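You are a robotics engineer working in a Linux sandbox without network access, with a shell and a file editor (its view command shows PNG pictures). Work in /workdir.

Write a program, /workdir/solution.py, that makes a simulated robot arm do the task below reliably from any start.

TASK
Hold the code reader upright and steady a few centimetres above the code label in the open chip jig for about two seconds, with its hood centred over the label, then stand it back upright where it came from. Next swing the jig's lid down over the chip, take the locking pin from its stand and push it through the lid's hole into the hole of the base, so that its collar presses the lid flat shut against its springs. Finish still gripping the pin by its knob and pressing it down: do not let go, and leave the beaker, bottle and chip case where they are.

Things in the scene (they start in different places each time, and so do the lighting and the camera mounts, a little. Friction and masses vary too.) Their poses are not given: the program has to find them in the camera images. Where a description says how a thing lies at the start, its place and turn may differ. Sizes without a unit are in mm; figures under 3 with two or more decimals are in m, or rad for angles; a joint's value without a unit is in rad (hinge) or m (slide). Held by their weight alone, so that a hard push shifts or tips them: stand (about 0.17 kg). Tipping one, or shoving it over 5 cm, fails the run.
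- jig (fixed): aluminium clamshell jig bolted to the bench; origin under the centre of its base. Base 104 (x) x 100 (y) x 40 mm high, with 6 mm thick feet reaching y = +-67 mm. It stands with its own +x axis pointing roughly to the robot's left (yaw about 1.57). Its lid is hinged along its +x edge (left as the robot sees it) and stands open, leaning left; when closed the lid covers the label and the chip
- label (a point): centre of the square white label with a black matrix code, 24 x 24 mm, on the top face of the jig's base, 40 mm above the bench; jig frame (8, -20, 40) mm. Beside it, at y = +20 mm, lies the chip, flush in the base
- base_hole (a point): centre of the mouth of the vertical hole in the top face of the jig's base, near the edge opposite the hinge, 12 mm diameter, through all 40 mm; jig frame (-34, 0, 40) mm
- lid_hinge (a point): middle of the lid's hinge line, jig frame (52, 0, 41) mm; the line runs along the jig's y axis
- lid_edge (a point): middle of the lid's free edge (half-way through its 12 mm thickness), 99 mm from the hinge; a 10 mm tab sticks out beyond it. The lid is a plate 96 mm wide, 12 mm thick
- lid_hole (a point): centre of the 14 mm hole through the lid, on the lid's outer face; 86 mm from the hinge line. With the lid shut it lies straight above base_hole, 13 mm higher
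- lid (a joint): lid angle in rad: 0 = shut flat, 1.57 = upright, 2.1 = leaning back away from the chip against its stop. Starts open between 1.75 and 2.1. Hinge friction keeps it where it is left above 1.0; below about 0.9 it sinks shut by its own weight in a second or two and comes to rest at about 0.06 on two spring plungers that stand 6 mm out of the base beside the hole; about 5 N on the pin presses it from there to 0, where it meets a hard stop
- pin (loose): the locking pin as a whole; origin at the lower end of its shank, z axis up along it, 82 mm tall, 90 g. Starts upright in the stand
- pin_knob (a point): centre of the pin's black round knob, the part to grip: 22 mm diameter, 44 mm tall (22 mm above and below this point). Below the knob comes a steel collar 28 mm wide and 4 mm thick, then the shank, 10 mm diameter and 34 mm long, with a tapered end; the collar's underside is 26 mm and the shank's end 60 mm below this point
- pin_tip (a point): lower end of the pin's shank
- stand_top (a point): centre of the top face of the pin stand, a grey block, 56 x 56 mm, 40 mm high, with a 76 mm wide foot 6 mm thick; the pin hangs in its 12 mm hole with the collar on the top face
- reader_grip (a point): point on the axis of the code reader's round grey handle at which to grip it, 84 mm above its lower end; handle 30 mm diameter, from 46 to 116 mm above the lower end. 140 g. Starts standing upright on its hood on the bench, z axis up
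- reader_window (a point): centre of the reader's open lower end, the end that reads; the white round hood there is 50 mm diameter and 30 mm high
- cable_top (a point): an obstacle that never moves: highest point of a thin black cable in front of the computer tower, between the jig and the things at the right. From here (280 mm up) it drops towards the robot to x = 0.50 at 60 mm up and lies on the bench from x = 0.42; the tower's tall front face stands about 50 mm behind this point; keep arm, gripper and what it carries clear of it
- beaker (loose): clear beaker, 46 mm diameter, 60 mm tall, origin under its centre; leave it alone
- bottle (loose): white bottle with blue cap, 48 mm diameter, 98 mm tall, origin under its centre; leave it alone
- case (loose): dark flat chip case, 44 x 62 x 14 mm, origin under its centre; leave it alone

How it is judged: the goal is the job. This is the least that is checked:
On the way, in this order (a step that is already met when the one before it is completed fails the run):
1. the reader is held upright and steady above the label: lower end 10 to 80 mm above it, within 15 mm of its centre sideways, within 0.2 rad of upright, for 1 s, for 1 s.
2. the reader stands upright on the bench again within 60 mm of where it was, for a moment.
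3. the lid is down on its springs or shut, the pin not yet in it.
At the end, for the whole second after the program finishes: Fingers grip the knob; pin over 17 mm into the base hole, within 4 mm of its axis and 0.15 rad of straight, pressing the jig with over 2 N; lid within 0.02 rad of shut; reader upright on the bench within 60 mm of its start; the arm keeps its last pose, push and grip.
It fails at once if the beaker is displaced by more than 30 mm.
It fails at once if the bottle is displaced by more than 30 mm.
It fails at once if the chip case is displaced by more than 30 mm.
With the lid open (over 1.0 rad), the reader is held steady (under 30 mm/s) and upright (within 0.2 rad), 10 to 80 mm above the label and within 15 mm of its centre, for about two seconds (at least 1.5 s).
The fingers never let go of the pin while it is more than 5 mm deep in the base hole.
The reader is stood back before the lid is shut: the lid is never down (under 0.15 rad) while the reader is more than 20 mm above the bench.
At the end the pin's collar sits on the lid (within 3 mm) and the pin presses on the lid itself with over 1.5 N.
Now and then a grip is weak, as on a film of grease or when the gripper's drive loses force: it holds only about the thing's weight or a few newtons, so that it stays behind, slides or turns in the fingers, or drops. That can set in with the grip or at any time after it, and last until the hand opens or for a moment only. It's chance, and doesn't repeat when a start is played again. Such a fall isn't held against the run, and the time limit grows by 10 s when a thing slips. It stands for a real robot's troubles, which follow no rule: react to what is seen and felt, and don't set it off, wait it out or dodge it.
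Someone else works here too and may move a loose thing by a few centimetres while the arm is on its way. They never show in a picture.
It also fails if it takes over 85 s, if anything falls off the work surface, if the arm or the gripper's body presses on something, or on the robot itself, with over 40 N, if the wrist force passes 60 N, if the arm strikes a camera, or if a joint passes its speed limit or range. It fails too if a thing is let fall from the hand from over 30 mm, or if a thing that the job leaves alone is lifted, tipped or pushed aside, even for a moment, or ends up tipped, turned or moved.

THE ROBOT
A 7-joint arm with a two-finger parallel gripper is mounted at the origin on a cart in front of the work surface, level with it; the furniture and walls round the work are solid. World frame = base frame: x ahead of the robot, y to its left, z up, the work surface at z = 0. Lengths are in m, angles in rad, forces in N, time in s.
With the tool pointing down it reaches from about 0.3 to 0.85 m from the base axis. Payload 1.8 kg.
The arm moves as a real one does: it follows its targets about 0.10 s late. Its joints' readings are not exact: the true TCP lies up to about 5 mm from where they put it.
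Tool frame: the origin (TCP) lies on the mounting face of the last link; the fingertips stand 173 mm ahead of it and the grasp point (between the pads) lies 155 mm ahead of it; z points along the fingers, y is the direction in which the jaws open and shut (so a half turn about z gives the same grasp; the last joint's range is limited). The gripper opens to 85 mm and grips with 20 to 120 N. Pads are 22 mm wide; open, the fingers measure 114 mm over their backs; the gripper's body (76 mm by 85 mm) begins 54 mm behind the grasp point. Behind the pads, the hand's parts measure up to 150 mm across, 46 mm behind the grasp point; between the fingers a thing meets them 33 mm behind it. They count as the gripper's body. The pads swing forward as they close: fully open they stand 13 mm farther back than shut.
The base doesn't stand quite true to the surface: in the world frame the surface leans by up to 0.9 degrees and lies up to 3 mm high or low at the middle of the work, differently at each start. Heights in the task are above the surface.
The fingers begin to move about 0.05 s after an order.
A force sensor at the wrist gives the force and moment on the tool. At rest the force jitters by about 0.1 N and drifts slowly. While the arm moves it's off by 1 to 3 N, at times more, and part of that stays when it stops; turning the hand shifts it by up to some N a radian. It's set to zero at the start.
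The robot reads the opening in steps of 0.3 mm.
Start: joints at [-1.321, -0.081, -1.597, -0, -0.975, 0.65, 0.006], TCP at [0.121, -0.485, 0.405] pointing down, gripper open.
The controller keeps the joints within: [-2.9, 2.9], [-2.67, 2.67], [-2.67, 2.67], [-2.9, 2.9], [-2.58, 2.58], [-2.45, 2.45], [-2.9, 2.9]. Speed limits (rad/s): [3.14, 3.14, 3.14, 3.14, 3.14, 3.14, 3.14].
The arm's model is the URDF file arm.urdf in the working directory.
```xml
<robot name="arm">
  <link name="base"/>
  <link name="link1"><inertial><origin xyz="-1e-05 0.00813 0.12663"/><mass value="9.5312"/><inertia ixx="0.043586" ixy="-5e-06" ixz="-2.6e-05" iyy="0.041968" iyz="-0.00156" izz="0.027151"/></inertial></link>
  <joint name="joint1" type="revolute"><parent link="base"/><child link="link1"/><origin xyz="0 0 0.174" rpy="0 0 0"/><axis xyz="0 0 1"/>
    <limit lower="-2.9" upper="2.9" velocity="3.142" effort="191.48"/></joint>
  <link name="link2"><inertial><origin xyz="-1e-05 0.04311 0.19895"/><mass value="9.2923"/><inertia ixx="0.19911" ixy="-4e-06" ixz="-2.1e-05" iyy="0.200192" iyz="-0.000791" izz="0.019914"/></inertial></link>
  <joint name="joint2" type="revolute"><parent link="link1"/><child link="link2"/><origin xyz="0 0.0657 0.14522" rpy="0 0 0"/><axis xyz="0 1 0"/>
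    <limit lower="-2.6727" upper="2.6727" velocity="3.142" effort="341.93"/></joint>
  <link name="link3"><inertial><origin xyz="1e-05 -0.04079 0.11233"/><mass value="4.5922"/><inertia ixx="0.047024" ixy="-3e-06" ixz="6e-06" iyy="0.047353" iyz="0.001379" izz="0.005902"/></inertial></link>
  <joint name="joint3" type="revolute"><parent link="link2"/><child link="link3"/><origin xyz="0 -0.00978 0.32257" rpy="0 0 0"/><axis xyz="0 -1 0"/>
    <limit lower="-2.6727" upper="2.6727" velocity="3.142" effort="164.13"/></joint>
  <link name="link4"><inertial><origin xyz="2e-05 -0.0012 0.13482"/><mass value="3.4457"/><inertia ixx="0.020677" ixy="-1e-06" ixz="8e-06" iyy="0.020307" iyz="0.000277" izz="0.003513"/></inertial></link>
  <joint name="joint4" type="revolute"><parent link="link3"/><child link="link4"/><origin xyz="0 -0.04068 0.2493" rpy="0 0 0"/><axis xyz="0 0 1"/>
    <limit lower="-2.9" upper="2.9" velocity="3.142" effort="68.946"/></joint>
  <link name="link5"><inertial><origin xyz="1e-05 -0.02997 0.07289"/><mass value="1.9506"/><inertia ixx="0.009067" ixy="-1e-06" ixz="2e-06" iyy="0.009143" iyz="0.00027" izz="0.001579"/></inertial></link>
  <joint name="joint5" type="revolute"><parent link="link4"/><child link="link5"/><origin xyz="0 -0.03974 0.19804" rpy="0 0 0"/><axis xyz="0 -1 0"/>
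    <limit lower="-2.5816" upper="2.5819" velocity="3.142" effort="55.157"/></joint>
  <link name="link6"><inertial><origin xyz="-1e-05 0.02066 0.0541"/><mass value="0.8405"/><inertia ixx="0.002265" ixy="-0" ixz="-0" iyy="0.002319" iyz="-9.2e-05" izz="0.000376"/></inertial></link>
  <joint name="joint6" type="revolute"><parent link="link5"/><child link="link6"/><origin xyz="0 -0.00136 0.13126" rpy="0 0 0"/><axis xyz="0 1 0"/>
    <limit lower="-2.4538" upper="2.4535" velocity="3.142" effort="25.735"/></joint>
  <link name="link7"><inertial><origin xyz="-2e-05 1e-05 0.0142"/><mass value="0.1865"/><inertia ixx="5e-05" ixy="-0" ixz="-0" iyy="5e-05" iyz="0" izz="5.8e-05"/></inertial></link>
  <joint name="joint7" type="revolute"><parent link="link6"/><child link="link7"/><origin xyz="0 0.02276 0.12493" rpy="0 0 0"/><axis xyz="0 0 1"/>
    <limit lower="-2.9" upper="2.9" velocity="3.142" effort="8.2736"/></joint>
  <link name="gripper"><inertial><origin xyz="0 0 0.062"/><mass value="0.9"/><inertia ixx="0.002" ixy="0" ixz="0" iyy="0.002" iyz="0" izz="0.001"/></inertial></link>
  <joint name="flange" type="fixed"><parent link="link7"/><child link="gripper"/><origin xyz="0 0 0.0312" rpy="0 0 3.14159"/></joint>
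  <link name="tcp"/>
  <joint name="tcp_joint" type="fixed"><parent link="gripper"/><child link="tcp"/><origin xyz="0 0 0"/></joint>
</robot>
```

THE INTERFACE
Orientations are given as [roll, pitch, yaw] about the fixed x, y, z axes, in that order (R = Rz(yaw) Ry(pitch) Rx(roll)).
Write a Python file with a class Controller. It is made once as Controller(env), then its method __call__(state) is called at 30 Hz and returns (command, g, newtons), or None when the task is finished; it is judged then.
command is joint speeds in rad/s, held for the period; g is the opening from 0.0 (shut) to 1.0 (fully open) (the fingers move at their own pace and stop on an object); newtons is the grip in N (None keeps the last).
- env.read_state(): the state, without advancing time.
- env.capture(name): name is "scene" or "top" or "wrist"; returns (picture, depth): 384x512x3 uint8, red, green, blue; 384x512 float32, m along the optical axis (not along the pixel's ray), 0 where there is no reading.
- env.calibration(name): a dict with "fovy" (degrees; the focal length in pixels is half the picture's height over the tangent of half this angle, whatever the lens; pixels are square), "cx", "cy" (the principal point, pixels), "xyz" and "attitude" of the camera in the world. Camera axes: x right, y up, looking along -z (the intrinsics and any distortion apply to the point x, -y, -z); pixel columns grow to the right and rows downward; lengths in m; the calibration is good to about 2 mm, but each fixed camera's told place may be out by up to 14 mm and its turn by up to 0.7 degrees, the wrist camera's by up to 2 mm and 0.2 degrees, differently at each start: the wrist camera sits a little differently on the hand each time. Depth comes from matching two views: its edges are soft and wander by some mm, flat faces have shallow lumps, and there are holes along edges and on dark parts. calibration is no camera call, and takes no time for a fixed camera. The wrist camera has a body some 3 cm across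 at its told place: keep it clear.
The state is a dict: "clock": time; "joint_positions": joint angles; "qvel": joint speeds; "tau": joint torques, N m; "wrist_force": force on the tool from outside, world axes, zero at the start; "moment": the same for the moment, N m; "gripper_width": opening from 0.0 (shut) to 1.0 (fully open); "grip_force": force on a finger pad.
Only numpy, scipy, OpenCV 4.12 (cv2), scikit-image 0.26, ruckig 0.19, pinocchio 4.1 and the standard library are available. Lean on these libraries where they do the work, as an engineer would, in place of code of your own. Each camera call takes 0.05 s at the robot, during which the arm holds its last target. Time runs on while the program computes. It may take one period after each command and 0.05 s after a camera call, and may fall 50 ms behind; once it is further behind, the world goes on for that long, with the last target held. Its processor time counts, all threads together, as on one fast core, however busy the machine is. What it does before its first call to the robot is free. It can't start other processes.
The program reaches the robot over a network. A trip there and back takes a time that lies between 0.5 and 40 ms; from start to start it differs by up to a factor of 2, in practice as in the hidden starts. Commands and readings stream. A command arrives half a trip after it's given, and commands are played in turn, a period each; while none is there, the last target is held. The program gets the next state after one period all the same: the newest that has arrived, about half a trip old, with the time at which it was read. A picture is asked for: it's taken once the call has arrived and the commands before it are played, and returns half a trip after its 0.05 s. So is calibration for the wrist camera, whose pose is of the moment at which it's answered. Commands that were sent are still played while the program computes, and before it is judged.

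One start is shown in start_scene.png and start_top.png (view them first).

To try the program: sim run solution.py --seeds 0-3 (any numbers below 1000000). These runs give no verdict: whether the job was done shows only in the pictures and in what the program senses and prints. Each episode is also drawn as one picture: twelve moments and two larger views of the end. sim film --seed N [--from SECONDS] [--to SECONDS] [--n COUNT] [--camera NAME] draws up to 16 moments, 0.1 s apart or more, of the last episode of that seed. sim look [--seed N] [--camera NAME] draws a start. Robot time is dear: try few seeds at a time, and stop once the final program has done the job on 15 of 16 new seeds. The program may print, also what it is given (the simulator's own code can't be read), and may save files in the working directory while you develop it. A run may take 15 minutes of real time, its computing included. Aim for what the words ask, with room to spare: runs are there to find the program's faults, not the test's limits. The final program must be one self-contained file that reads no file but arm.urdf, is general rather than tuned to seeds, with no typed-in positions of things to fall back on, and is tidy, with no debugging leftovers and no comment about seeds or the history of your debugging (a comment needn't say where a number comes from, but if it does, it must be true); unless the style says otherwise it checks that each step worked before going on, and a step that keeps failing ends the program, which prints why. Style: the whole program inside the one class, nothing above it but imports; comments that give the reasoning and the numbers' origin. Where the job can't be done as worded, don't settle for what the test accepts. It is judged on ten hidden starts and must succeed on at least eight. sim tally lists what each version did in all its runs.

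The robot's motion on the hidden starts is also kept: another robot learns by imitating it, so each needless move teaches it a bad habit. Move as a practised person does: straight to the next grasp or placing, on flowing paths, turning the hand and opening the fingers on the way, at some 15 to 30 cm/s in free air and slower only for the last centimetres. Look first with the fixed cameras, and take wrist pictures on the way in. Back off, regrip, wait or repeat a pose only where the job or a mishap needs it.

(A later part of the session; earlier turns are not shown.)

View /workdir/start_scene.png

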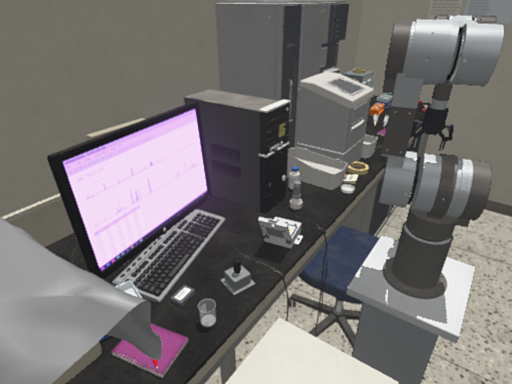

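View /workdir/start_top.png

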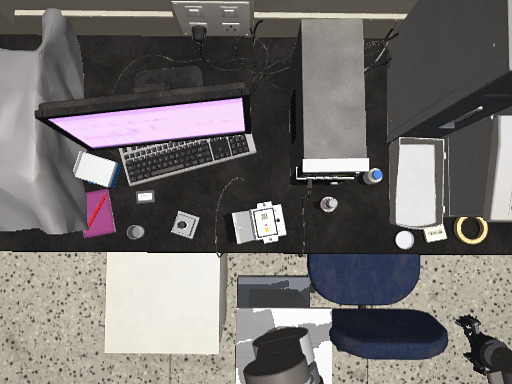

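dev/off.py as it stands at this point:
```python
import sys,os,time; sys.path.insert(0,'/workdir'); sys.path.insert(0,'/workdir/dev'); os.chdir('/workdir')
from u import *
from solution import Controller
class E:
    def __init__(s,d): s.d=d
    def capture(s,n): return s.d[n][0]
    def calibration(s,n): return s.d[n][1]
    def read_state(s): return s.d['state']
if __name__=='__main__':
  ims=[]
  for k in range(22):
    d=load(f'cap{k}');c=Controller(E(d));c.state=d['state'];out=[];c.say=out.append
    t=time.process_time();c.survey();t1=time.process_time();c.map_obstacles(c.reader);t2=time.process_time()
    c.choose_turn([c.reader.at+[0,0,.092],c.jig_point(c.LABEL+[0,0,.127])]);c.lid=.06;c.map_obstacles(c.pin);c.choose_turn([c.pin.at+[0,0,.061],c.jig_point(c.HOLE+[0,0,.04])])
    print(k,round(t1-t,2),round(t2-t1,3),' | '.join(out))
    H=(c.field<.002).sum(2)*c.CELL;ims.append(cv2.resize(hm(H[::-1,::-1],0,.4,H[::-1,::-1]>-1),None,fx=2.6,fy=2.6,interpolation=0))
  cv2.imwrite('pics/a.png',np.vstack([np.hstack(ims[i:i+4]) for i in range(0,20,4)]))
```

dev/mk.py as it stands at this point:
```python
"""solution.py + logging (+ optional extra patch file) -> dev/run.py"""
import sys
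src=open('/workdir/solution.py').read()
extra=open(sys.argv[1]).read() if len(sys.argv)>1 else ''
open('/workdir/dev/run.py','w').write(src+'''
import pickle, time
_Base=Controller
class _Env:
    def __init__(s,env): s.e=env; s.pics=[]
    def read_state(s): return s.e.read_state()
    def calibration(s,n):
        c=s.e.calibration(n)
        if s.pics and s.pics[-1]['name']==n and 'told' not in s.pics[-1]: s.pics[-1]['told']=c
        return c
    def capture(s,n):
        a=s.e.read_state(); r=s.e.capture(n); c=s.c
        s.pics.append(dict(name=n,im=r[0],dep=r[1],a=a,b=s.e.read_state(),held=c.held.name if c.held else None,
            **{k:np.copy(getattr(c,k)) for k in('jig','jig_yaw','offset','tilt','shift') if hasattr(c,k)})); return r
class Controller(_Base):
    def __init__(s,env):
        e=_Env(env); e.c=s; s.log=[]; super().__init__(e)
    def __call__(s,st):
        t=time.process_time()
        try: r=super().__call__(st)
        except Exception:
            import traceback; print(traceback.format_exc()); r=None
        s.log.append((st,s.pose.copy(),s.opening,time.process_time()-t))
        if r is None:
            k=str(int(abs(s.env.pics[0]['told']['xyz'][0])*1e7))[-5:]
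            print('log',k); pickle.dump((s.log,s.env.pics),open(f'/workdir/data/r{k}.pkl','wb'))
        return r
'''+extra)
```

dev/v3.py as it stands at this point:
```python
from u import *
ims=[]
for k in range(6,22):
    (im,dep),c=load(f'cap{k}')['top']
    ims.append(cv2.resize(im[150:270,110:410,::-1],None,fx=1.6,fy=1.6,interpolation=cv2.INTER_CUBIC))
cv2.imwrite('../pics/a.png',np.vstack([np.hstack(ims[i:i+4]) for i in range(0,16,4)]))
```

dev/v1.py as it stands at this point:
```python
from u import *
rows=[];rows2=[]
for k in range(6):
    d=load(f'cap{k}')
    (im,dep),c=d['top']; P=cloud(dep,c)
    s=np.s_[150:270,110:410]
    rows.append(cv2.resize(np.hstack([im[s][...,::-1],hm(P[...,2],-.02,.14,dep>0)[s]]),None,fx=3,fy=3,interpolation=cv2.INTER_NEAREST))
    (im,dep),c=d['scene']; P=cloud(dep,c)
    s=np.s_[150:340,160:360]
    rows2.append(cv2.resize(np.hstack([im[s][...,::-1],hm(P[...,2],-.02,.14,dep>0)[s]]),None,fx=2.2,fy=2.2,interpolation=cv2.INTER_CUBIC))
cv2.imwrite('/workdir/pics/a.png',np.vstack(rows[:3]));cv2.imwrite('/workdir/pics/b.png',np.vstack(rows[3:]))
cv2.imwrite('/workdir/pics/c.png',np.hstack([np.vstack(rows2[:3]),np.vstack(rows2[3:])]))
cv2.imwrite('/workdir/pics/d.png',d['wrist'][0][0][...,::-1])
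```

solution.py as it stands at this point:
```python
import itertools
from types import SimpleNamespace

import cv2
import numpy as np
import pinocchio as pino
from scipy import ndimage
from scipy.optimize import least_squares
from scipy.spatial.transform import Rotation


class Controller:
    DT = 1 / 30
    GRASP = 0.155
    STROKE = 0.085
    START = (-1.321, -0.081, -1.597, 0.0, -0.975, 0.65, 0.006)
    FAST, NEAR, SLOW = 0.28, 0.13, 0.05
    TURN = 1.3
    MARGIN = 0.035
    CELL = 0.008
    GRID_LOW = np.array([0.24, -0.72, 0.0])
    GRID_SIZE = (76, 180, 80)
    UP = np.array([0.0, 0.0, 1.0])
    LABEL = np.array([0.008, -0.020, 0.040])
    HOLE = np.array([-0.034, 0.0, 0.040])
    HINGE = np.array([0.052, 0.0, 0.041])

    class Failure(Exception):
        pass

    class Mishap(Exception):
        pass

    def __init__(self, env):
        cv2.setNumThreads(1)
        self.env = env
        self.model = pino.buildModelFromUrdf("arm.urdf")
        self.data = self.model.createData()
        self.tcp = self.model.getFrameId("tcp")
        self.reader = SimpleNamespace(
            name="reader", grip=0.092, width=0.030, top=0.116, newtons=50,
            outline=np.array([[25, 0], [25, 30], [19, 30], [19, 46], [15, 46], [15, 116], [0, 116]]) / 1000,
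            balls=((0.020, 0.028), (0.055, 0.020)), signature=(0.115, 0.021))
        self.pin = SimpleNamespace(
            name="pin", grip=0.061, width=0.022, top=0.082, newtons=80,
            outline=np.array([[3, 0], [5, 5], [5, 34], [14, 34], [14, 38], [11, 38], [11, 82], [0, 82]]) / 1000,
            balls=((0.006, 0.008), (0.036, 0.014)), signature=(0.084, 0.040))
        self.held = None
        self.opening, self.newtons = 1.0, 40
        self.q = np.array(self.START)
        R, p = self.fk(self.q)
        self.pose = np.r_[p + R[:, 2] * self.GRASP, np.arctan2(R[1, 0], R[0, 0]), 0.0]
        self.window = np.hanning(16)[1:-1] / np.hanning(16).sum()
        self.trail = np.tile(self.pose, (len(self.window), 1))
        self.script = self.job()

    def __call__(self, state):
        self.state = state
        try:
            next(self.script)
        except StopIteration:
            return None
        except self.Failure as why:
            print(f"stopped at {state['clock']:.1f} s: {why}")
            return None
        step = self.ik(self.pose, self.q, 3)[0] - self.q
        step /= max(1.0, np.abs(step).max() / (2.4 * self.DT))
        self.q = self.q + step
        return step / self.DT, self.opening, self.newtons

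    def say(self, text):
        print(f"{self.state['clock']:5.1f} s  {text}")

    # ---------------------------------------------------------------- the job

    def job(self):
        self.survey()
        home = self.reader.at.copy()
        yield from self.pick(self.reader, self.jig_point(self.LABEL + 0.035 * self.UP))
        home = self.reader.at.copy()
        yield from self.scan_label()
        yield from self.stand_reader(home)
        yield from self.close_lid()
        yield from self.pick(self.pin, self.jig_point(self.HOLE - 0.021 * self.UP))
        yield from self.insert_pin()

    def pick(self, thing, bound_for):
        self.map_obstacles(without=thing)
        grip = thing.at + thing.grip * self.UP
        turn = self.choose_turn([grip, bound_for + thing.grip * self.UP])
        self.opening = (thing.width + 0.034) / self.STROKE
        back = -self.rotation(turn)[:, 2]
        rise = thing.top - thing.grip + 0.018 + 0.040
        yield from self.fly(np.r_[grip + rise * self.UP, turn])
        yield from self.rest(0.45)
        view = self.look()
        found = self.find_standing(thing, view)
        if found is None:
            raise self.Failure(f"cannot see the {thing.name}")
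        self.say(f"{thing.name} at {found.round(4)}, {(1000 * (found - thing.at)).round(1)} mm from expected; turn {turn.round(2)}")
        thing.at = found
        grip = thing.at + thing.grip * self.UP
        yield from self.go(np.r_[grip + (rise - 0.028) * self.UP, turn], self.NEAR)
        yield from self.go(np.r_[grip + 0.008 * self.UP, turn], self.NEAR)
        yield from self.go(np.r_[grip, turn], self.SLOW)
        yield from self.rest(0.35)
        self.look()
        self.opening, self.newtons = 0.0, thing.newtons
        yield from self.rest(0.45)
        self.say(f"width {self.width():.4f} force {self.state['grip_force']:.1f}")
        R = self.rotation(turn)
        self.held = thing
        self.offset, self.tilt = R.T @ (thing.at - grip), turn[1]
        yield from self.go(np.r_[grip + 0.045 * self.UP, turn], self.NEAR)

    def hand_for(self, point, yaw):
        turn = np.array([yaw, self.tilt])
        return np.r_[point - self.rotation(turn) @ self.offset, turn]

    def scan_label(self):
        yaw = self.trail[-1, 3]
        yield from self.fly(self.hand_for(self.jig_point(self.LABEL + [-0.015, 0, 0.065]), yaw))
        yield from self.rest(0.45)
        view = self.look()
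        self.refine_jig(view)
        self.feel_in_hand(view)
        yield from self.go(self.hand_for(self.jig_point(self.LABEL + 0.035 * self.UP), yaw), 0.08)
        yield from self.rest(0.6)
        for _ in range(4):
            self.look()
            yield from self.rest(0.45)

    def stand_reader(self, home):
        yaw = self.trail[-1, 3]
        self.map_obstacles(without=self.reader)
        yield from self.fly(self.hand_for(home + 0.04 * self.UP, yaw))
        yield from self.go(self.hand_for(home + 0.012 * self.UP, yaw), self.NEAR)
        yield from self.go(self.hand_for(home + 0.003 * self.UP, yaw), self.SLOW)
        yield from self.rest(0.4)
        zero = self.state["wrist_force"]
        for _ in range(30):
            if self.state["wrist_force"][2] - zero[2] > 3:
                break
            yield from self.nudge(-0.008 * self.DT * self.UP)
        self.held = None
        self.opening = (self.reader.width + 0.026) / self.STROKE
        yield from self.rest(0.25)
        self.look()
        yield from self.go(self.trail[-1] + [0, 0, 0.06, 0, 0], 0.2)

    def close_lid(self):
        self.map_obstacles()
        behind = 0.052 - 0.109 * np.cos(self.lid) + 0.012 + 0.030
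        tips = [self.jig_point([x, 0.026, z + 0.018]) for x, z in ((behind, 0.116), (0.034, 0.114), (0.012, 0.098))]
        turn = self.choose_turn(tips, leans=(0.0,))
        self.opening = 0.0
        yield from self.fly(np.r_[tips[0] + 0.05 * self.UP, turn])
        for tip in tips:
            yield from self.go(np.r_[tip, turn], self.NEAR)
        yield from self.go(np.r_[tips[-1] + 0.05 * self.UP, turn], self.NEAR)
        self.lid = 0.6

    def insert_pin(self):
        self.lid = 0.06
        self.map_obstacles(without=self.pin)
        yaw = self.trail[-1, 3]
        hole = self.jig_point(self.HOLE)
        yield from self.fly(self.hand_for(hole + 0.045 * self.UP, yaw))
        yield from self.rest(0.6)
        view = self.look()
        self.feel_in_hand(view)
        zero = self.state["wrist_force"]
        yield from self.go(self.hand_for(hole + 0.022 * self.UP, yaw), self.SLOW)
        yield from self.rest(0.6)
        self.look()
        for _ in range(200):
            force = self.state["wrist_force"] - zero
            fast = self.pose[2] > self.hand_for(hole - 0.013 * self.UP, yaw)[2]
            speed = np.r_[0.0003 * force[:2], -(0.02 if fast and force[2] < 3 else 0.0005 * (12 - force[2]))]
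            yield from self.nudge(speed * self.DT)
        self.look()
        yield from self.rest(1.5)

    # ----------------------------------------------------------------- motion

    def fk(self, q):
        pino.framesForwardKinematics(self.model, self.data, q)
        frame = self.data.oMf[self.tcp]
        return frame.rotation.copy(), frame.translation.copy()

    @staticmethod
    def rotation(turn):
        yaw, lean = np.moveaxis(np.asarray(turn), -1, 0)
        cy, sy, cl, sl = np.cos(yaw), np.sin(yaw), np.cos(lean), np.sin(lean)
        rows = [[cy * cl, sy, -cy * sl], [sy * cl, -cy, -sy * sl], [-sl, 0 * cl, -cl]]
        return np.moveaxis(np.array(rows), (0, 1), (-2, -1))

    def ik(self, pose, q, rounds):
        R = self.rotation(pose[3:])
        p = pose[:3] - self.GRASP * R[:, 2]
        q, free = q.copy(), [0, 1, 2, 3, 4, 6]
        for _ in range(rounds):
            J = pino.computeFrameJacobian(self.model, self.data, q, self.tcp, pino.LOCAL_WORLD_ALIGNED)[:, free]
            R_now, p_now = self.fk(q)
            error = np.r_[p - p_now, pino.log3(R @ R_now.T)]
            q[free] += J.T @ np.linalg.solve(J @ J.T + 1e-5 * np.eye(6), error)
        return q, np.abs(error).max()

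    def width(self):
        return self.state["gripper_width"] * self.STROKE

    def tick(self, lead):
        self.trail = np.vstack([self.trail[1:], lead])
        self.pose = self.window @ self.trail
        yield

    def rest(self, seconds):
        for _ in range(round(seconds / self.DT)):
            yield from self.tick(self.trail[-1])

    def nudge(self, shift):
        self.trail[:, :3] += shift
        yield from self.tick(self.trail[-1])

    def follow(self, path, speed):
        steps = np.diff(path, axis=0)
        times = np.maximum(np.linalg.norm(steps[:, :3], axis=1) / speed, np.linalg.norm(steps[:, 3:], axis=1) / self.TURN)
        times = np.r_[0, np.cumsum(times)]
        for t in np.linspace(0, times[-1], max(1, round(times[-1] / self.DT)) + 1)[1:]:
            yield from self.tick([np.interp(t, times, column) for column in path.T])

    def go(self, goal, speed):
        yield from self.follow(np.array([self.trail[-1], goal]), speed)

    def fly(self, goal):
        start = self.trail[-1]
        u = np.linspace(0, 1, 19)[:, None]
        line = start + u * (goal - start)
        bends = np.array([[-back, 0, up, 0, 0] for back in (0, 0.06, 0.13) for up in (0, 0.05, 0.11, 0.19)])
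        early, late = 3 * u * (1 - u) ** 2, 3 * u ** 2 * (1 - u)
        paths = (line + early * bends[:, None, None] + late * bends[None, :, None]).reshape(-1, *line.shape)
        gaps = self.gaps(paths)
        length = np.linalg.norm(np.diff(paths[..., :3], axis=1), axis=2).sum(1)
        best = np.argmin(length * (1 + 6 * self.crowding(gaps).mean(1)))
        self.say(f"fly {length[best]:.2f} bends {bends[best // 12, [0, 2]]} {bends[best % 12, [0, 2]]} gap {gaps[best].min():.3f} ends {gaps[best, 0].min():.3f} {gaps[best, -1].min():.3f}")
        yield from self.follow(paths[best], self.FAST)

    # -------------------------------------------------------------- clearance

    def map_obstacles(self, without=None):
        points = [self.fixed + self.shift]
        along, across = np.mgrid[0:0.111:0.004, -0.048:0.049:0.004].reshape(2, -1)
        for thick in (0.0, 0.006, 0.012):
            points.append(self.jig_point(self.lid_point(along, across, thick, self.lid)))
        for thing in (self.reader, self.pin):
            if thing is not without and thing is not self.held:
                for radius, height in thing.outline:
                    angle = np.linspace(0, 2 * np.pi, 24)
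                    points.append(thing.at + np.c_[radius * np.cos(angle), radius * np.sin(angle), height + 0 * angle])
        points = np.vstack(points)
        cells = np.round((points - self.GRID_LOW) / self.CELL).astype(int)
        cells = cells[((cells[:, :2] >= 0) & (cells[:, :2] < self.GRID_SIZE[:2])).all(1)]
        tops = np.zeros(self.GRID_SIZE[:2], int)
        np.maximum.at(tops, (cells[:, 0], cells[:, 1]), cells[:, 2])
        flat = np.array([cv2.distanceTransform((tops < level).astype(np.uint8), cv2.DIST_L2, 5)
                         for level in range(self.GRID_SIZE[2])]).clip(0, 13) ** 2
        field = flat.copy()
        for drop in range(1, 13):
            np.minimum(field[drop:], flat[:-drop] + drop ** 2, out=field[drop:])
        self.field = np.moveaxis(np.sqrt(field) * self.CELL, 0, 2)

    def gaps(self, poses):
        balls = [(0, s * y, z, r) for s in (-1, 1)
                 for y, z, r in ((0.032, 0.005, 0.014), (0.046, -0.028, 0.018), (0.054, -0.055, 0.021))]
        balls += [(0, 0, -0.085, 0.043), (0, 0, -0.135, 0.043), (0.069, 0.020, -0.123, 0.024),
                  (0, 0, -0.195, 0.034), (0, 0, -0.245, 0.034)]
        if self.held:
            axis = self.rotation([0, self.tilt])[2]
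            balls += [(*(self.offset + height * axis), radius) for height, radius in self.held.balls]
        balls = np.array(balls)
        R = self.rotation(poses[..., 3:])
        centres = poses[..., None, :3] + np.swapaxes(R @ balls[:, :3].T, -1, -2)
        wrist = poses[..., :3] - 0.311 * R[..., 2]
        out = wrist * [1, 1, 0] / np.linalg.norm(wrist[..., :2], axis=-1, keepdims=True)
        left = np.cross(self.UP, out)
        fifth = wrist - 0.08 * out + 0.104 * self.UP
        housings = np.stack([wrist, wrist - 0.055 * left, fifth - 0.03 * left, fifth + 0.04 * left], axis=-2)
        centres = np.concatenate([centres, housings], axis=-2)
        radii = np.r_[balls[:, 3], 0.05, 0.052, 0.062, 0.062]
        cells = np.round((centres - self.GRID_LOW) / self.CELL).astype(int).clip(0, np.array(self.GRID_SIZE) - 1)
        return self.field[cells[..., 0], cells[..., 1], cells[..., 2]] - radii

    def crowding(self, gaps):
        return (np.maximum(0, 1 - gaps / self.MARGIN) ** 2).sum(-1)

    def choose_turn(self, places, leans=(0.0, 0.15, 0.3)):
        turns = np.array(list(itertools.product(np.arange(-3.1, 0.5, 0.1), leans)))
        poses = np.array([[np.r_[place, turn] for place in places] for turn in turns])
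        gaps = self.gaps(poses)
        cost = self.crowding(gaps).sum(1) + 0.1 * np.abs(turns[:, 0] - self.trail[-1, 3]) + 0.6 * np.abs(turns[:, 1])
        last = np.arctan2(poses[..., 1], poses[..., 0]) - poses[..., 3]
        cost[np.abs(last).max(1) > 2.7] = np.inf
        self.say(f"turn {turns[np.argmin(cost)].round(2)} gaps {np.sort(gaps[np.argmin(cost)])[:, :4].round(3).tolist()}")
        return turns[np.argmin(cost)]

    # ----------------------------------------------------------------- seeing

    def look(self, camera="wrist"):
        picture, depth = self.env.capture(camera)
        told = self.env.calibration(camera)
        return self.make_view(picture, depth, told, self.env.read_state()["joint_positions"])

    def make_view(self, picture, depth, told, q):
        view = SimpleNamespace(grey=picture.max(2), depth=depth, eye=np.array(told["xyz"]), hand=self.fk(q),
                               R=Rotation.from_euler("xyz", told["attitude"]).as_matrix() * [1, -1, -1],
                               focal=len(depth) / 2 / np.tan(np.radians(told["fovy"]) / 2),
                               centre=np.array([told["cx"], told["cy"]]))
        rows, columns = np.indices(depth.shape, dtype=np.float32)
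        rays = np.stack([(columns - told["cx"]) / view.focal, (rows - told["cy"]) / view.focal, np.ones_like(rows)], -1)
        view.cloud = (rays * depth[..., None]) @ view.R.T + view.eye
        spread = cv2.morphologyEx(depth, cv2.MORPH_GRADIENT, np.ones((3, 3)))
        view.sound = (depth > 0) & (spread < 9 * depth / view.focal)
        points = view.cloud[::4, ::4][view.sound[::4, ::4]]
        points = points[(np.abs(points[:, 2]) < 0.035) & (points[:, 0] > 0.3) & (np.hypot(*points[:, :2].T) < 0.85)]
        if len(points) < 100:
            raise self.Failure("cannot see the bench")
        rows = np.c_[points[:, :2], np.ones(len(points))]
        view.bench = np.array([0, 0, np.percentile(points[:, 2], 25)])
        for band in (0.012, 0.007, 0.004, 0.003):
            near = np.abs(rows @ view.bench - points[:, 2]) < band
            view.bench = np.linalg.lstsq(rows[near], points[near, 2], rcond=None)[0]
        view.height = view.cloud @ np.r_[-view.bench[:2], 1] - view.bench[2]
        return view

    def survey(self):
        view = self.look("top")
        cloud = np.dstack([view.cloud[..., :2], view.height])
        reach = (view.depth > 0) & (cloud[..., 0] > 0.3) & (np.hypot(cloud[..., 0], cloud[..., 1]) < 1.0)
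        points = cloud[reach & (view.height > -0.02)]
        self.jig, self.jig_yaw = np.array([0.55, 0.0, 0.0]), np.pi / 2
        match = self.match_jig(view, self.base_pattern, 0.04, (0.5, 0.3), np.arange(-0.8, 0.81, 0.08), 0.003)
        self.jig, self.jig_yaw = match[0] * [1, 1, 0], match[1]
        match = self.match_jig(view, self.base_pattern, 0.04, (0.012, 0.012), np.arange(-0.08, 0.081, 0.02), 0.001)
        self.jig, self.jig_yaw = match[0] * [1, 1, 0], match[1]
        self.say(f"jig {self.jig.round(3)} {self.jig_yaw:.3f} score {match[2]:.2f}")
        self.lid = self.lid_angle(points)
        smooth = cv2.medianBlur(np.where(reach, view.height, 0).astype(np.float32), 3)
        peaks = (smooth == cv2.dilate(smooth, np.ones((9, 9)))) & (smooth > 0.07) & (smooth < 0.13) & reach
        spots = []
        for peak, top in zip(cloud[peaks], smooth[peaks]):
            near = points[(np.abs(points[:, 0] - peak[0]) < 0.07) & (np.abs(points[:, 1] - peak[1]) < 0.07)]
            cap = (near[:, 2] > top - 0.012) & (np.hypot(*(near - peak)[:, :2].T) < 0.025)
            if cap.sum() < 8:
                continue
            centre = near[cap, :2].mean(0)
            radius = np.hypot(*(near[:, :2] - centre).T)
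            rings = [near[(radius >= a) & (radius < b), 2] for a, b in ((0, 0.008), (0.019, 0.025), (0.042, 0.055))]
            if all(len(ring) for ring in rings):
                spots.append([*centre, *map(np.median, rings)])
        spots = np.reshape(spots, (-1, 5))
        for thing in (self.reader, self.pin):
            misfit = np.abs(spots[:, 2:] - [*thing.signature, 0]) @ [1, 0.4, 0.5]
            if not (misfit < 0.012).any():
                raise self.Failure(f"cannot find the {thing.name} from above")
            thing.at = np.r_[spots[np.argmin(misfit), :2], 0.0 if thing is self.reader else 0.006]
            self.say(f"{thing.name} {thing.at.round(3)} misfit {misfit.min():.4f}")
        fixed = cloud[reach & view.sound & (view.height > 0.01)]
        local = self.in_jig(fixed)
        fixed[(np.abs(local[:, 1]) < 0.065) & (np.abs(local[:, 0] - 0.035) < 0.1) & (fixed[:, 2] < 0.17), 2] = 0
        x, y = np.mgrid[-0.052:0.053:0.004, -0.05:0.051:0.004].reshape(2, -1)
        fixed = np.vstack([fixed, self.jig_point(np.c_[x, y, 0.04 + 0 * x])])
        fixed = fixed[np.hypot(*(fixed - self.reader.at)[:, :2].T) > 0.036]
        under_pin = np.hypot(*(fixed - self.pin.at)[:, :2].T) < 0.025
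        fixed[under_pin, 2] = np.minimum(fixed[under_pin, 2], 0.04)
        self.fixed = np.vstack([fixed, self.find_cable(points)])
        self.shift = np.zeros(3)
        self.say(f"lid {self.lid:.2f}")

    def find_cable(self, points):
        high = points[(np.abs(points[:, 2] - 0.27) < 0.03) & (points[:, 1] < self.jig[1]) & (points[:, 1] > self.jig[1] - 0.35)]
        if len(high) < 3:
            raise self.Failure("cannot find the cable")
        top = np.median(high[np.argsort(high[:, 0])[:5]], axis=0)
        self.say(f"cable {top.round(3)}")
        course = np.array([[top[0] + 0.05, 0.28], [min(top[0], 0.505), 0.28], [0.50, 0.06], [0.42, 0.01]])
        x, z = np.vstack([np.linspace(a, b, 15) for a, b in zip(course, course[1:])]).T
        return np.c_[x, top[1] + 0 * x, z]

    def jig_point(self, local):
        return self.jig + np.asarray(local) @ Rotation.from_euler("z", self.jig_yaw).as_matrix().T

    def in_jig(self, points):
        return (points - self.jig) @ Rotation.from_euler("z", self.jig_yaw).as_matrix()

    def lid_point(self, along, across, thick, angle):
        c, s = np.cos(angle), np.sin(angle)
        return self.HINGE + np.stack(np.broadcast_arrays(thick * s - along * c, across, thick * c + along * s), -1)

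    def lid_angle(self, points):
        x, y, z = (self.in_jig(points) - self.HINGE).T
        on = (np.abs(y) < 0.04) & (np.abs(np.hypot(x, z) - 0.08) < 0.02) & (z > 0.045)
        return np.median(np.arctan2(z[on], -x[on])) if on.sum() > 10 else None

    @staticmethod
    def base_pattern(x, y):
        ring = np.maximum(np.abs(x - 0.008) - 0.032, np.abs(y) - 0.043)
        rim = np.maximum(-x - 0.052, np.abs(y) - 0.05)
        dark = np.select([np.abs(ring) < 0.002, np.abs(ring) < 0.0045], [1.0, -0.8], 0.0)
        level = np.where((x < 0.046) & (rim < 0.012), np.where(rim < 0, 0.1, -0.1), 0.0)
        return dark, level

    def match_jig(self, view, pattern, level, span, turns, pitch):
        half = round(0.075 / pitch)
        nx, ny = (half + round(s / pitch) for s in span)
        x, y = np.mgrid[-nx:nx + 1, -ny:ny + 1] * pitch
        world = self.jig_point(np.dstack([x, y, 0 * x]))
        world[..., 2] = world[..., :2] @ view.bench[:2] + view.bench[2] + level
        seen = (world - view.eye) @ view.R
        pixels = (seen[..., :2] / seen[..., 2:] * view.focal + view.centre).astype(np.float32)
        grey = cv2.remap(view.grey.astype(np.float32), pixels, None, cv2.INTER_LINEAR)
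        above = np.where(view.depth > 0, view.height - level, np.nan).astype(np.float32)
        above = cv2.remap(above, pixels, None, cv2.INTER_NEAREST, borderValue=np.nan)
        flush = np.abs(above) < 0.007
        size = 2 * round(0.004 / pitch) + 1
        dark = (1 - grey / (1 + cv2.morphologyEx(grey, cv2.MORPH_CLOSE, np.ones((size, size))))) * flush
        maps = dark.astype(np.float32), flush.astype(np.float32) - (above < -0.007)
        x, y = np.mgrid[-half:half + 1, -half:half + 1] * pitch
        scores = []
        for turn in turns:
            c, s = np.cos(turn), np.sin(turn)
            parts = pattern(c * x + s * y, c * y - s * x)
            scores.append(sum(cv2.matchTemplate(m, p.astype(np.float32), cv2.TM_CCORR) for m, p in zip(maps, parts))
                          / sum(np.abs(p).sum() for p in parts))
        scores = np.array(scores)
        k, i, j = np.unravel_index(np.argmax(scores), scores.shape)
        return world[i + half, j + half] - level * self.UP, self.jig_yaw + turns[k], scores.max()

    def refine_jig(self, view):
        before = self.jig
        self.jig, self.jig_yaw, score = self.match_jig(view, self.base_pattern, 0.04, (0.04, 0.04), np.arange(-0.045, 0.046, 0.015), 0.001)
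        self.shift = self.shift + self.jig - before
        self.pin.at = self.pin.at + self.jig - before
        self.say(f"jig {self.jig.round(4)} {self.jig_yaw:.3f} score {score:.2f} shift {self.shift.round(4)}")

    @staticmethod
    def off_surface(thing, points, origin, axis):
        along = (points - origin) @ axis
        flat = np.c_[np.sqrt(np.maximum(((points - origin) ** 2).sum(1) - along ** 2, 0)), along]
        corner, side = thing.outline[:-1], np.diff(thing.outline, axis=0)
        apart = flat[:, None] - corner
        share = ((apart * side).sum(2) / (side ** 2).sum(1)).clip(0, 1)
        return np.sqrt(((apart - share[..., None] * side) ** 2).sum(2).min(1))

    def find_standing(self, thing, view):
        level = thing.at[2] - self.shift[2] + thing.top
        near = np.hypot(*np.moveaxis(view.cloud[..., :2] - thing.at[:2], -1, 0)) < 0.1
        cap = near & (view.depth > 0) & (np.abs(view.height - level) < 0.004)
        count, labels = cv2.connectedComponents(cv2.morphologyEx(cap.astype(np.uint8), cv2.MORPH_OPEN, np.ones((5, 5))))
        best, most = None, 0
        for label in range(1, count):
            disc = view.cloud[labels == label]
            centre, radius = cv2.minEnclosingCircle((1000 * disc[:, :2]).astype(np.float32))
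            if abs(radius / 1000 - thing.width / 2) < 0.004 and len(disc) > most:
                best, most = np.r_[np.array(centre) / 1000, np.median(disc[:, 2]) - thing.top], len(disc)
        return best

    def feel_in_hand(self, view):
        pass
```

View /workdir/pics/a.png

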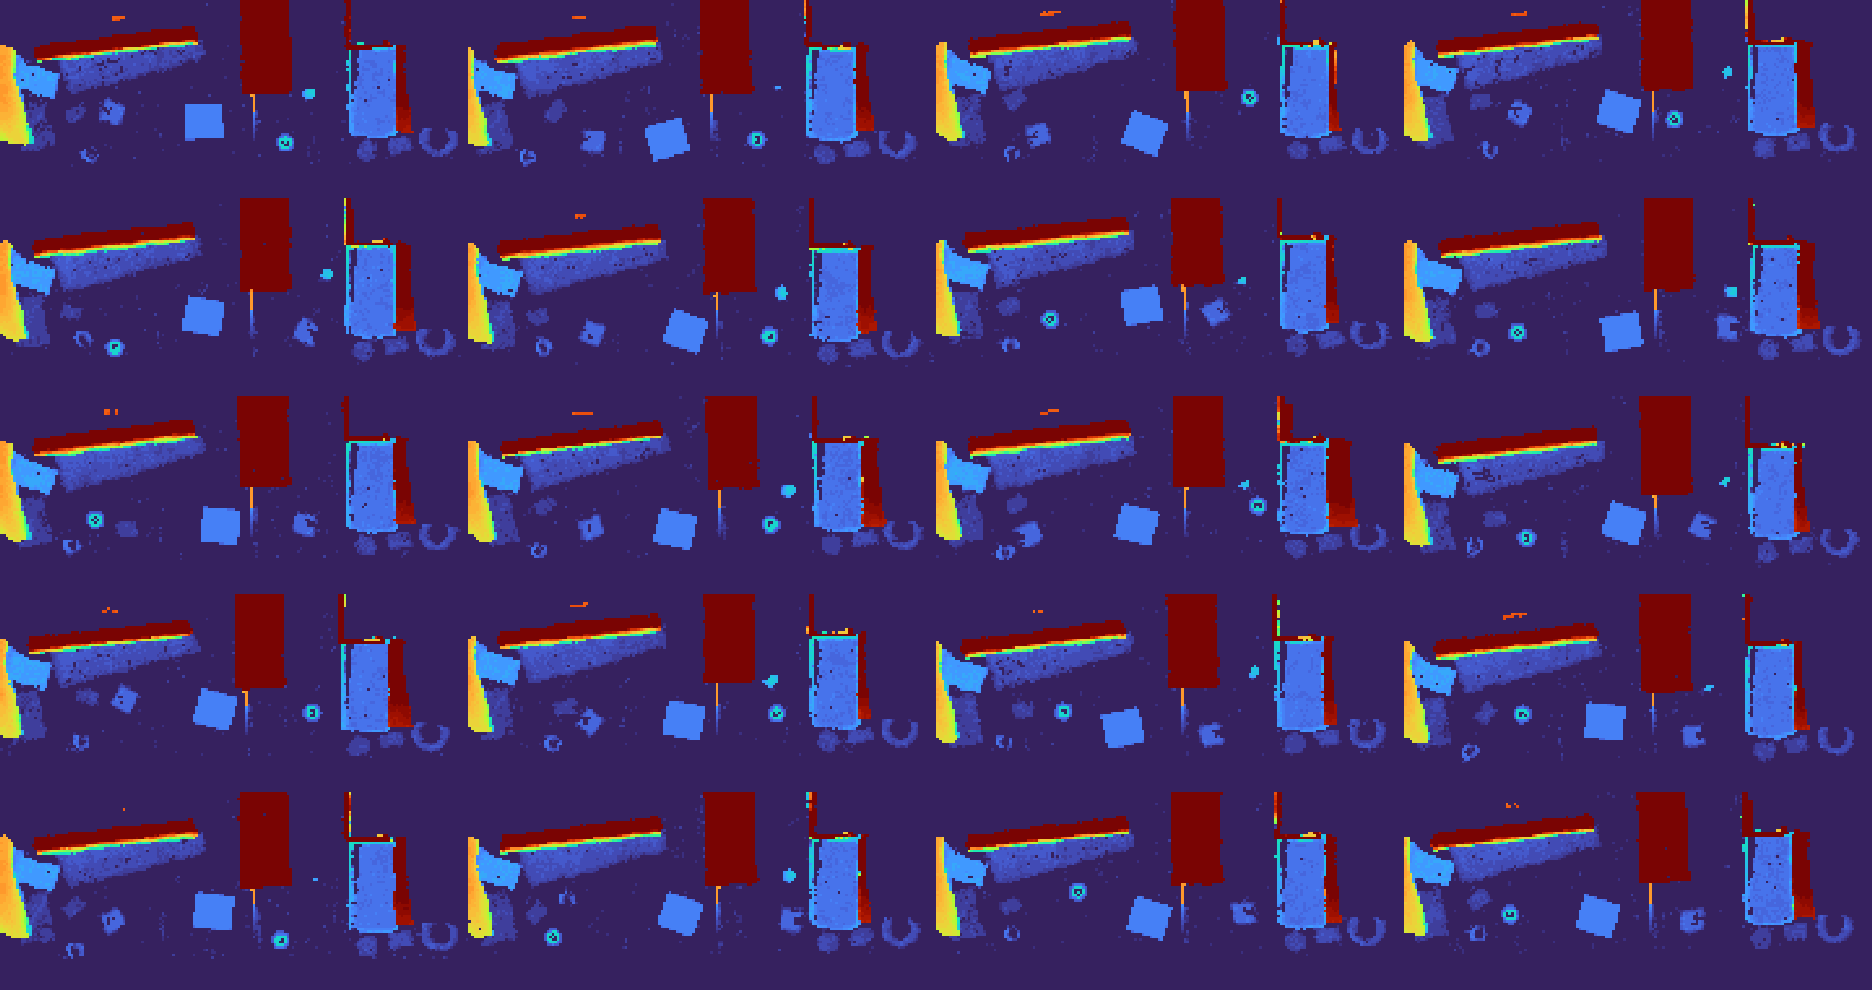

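```bash
cd /workdir; python3 - <<'E'
s=open('solution.py').read()
s=s.replace("""        balls = [(0, s * y, z, r) for s in (-1, 1)
                 for y, z, r in ((0.032, 0.005, 0.014), (0.046, -0.028, 0.018), (0.054, -0.055, 0.021))]""","""        balls = [(0, side * y, z, r) for y, z, r in ((0.032, 0.005, 0.014), (0.046, -0.028, 0.018), (0.054, -0.055, 0.021))
                 for side in (-1, 1)]""")
s=s.replace("""        gaps = self.gaps(poses)
        cost""","""        gaps = self.gaps(poses)
        gaps[..., :2] += 0.03
        cost""")
open('solution.py','w').write(s)
E
cat > dev/show.py <<'E'
import sys; from off import *
np.set_printoptions(precision=4,suppress=True,linewidth=200)
log,pics=load('r'+sys.argv[1]);c=Controller(None)
t=np.array([l[0]['clock'] for l in log]);p=[]
for l in log: R,x=c.fk(l[0]['joint_positions']);p.append(x+R[:,2]*.155)
p=np.array(p);pc=np.array([l[1] for l in log])
k=(t>=float(sys.argv[2]))&(t<=float(sys.argv[3])) if len(sys.argv)>2 else t>-1
S=[('p',p-p[k][-1]),('turn',pc[:,3:]),('speed',np.r_[0,np.linalg.norm(np.diff(p,axis=0),axis=1)/np.diff(t)]),('perr',p-np.roll(pc[:,:3],4,0)*(np.arange(len(t))>3)[:,None]-p*(np.arange(len(t))<=3)[:,None]),('F',[l[0]['wrist_force'] for l in log]),('w',[[l[0]['gripper_width'],l[0]['grip_force']/80] for l in log]),('cpu',[l[3] for l in log])]
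cv2.imwrite('pics/a.png',plot([(n,t[k],np.array(y)[k]) for n,y in S],H=170))
ims=[]
for P in pics:
    if P['name']!='wrist':continue
    a=np.hstack([(255*(P['im'][...,::-1]/255)**.7).astype('u1'),hm(cloud(P['dep'],P['told'])[...,2],-.02,.16,P['dep']>0)]);cv2.putText(a,'%.1f'%P['b']['clock'],(5,20),0,.7,(0,255,255));ims.append(a)
ims=ims[-16:]
if len(ims)%2: ims.append(ims[0]*0)
cv2.imwrite('pics/b.png',cv2.resize(np.vstack([np.hstack(ims[i:i+2]) for i in range(0,len(ims),2)]),None,fx=.7,fy=.7,interpolation=cv2.INTER_AREA))
E
python3 dev/mk.py; sim run dev/run.py --seeds 1
```

```text
seed 1: ran (31.41 s, 0.14 s of it while the program computed)
  peaks (forces smoothed over 0.04 s; joint_speed as a share of its limit): {'wrist_N': 12.89, 'joint_speed': 0.33}
  printed:
      0.0 s  jig [ 0.416  0.106 -0.   ] 1.871 score 0.39
      0.0 s  reader [ 0.417 -0.171  0.   ] misfit 0.0030
      0.0 s  pin [0.417 0.332 0.006] misfit 0.0015
      0.0 s  cable [ 0.53  -0.035  0.26 ]
      0.0 s  lid 1.92
      0.0 s  turn [-1.3  0. ] gaps [[0.042, 0.042, 0.052, 0.054], [0.042, 0.042, 0.052, 0.054]]
      0.0 s  fly 0.44 bends [0. 0.] [0. 0.] gap 0.042 ends 0.042 0.042
      2.2 s  reader at [ 0.4298 -0.1944  0.0029], [ 13.2 -23.1   2.9] mm from expected; turn [-1.3  0. ]
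      4.0 s  width 0.0289 force 49.2
      4.3 s  fly 0.32 bends [-0.06  0.  ] [-0.06  0.  ] gap 0.035 ends 0.036 0.042
      5.9 s  jig [0.4297 0.0906 0.002 ] 1.856 score 0.37 shift [ 0.0133 -0.0158  0.002 ]
      9.1 s  fly 0.32 bends [0.   0.05] [-0.06  0.05] gap 0.027 ends 0.027 0.036
     12.1 s  turn [-1.3  0. ] gaps [[0.019, 0.029, 0.035, 0.041], [0.036, 0.042, 0.042, 0.042], [0.042, 0.042, 0.047, 0.052]]
     12.1 s  fly 0.42 bends [0.   0.05] [-0.06  0.05] gap 0.022 ends 0.022 0.033
     15.3 s  turn [0.3 0. ] gaps [[0.032, 0.032, 0.033, 0.033], [0.005, 0.013, 0.016, 0.023]]
     15.3 s  fly 0.22 bends [0. 0.] [0. 0.] gap 0.042 ends 0.042 0.042
     17.0 s  pin at [0.4254 0.3223 0.0084], [-4.7  5.7  0.4] mm from expected; turn [0.3 0. ]
     18.7 s  width 0.0201 force 78.2
     19.0 s  fly 0.29 bends [0.   0.11] [0. 0.] gap 0.008 ends 0.008 0.024
    log 46746
seed 1 drawn, picture: /workdir/pics/film_24_1.png
1 run
```

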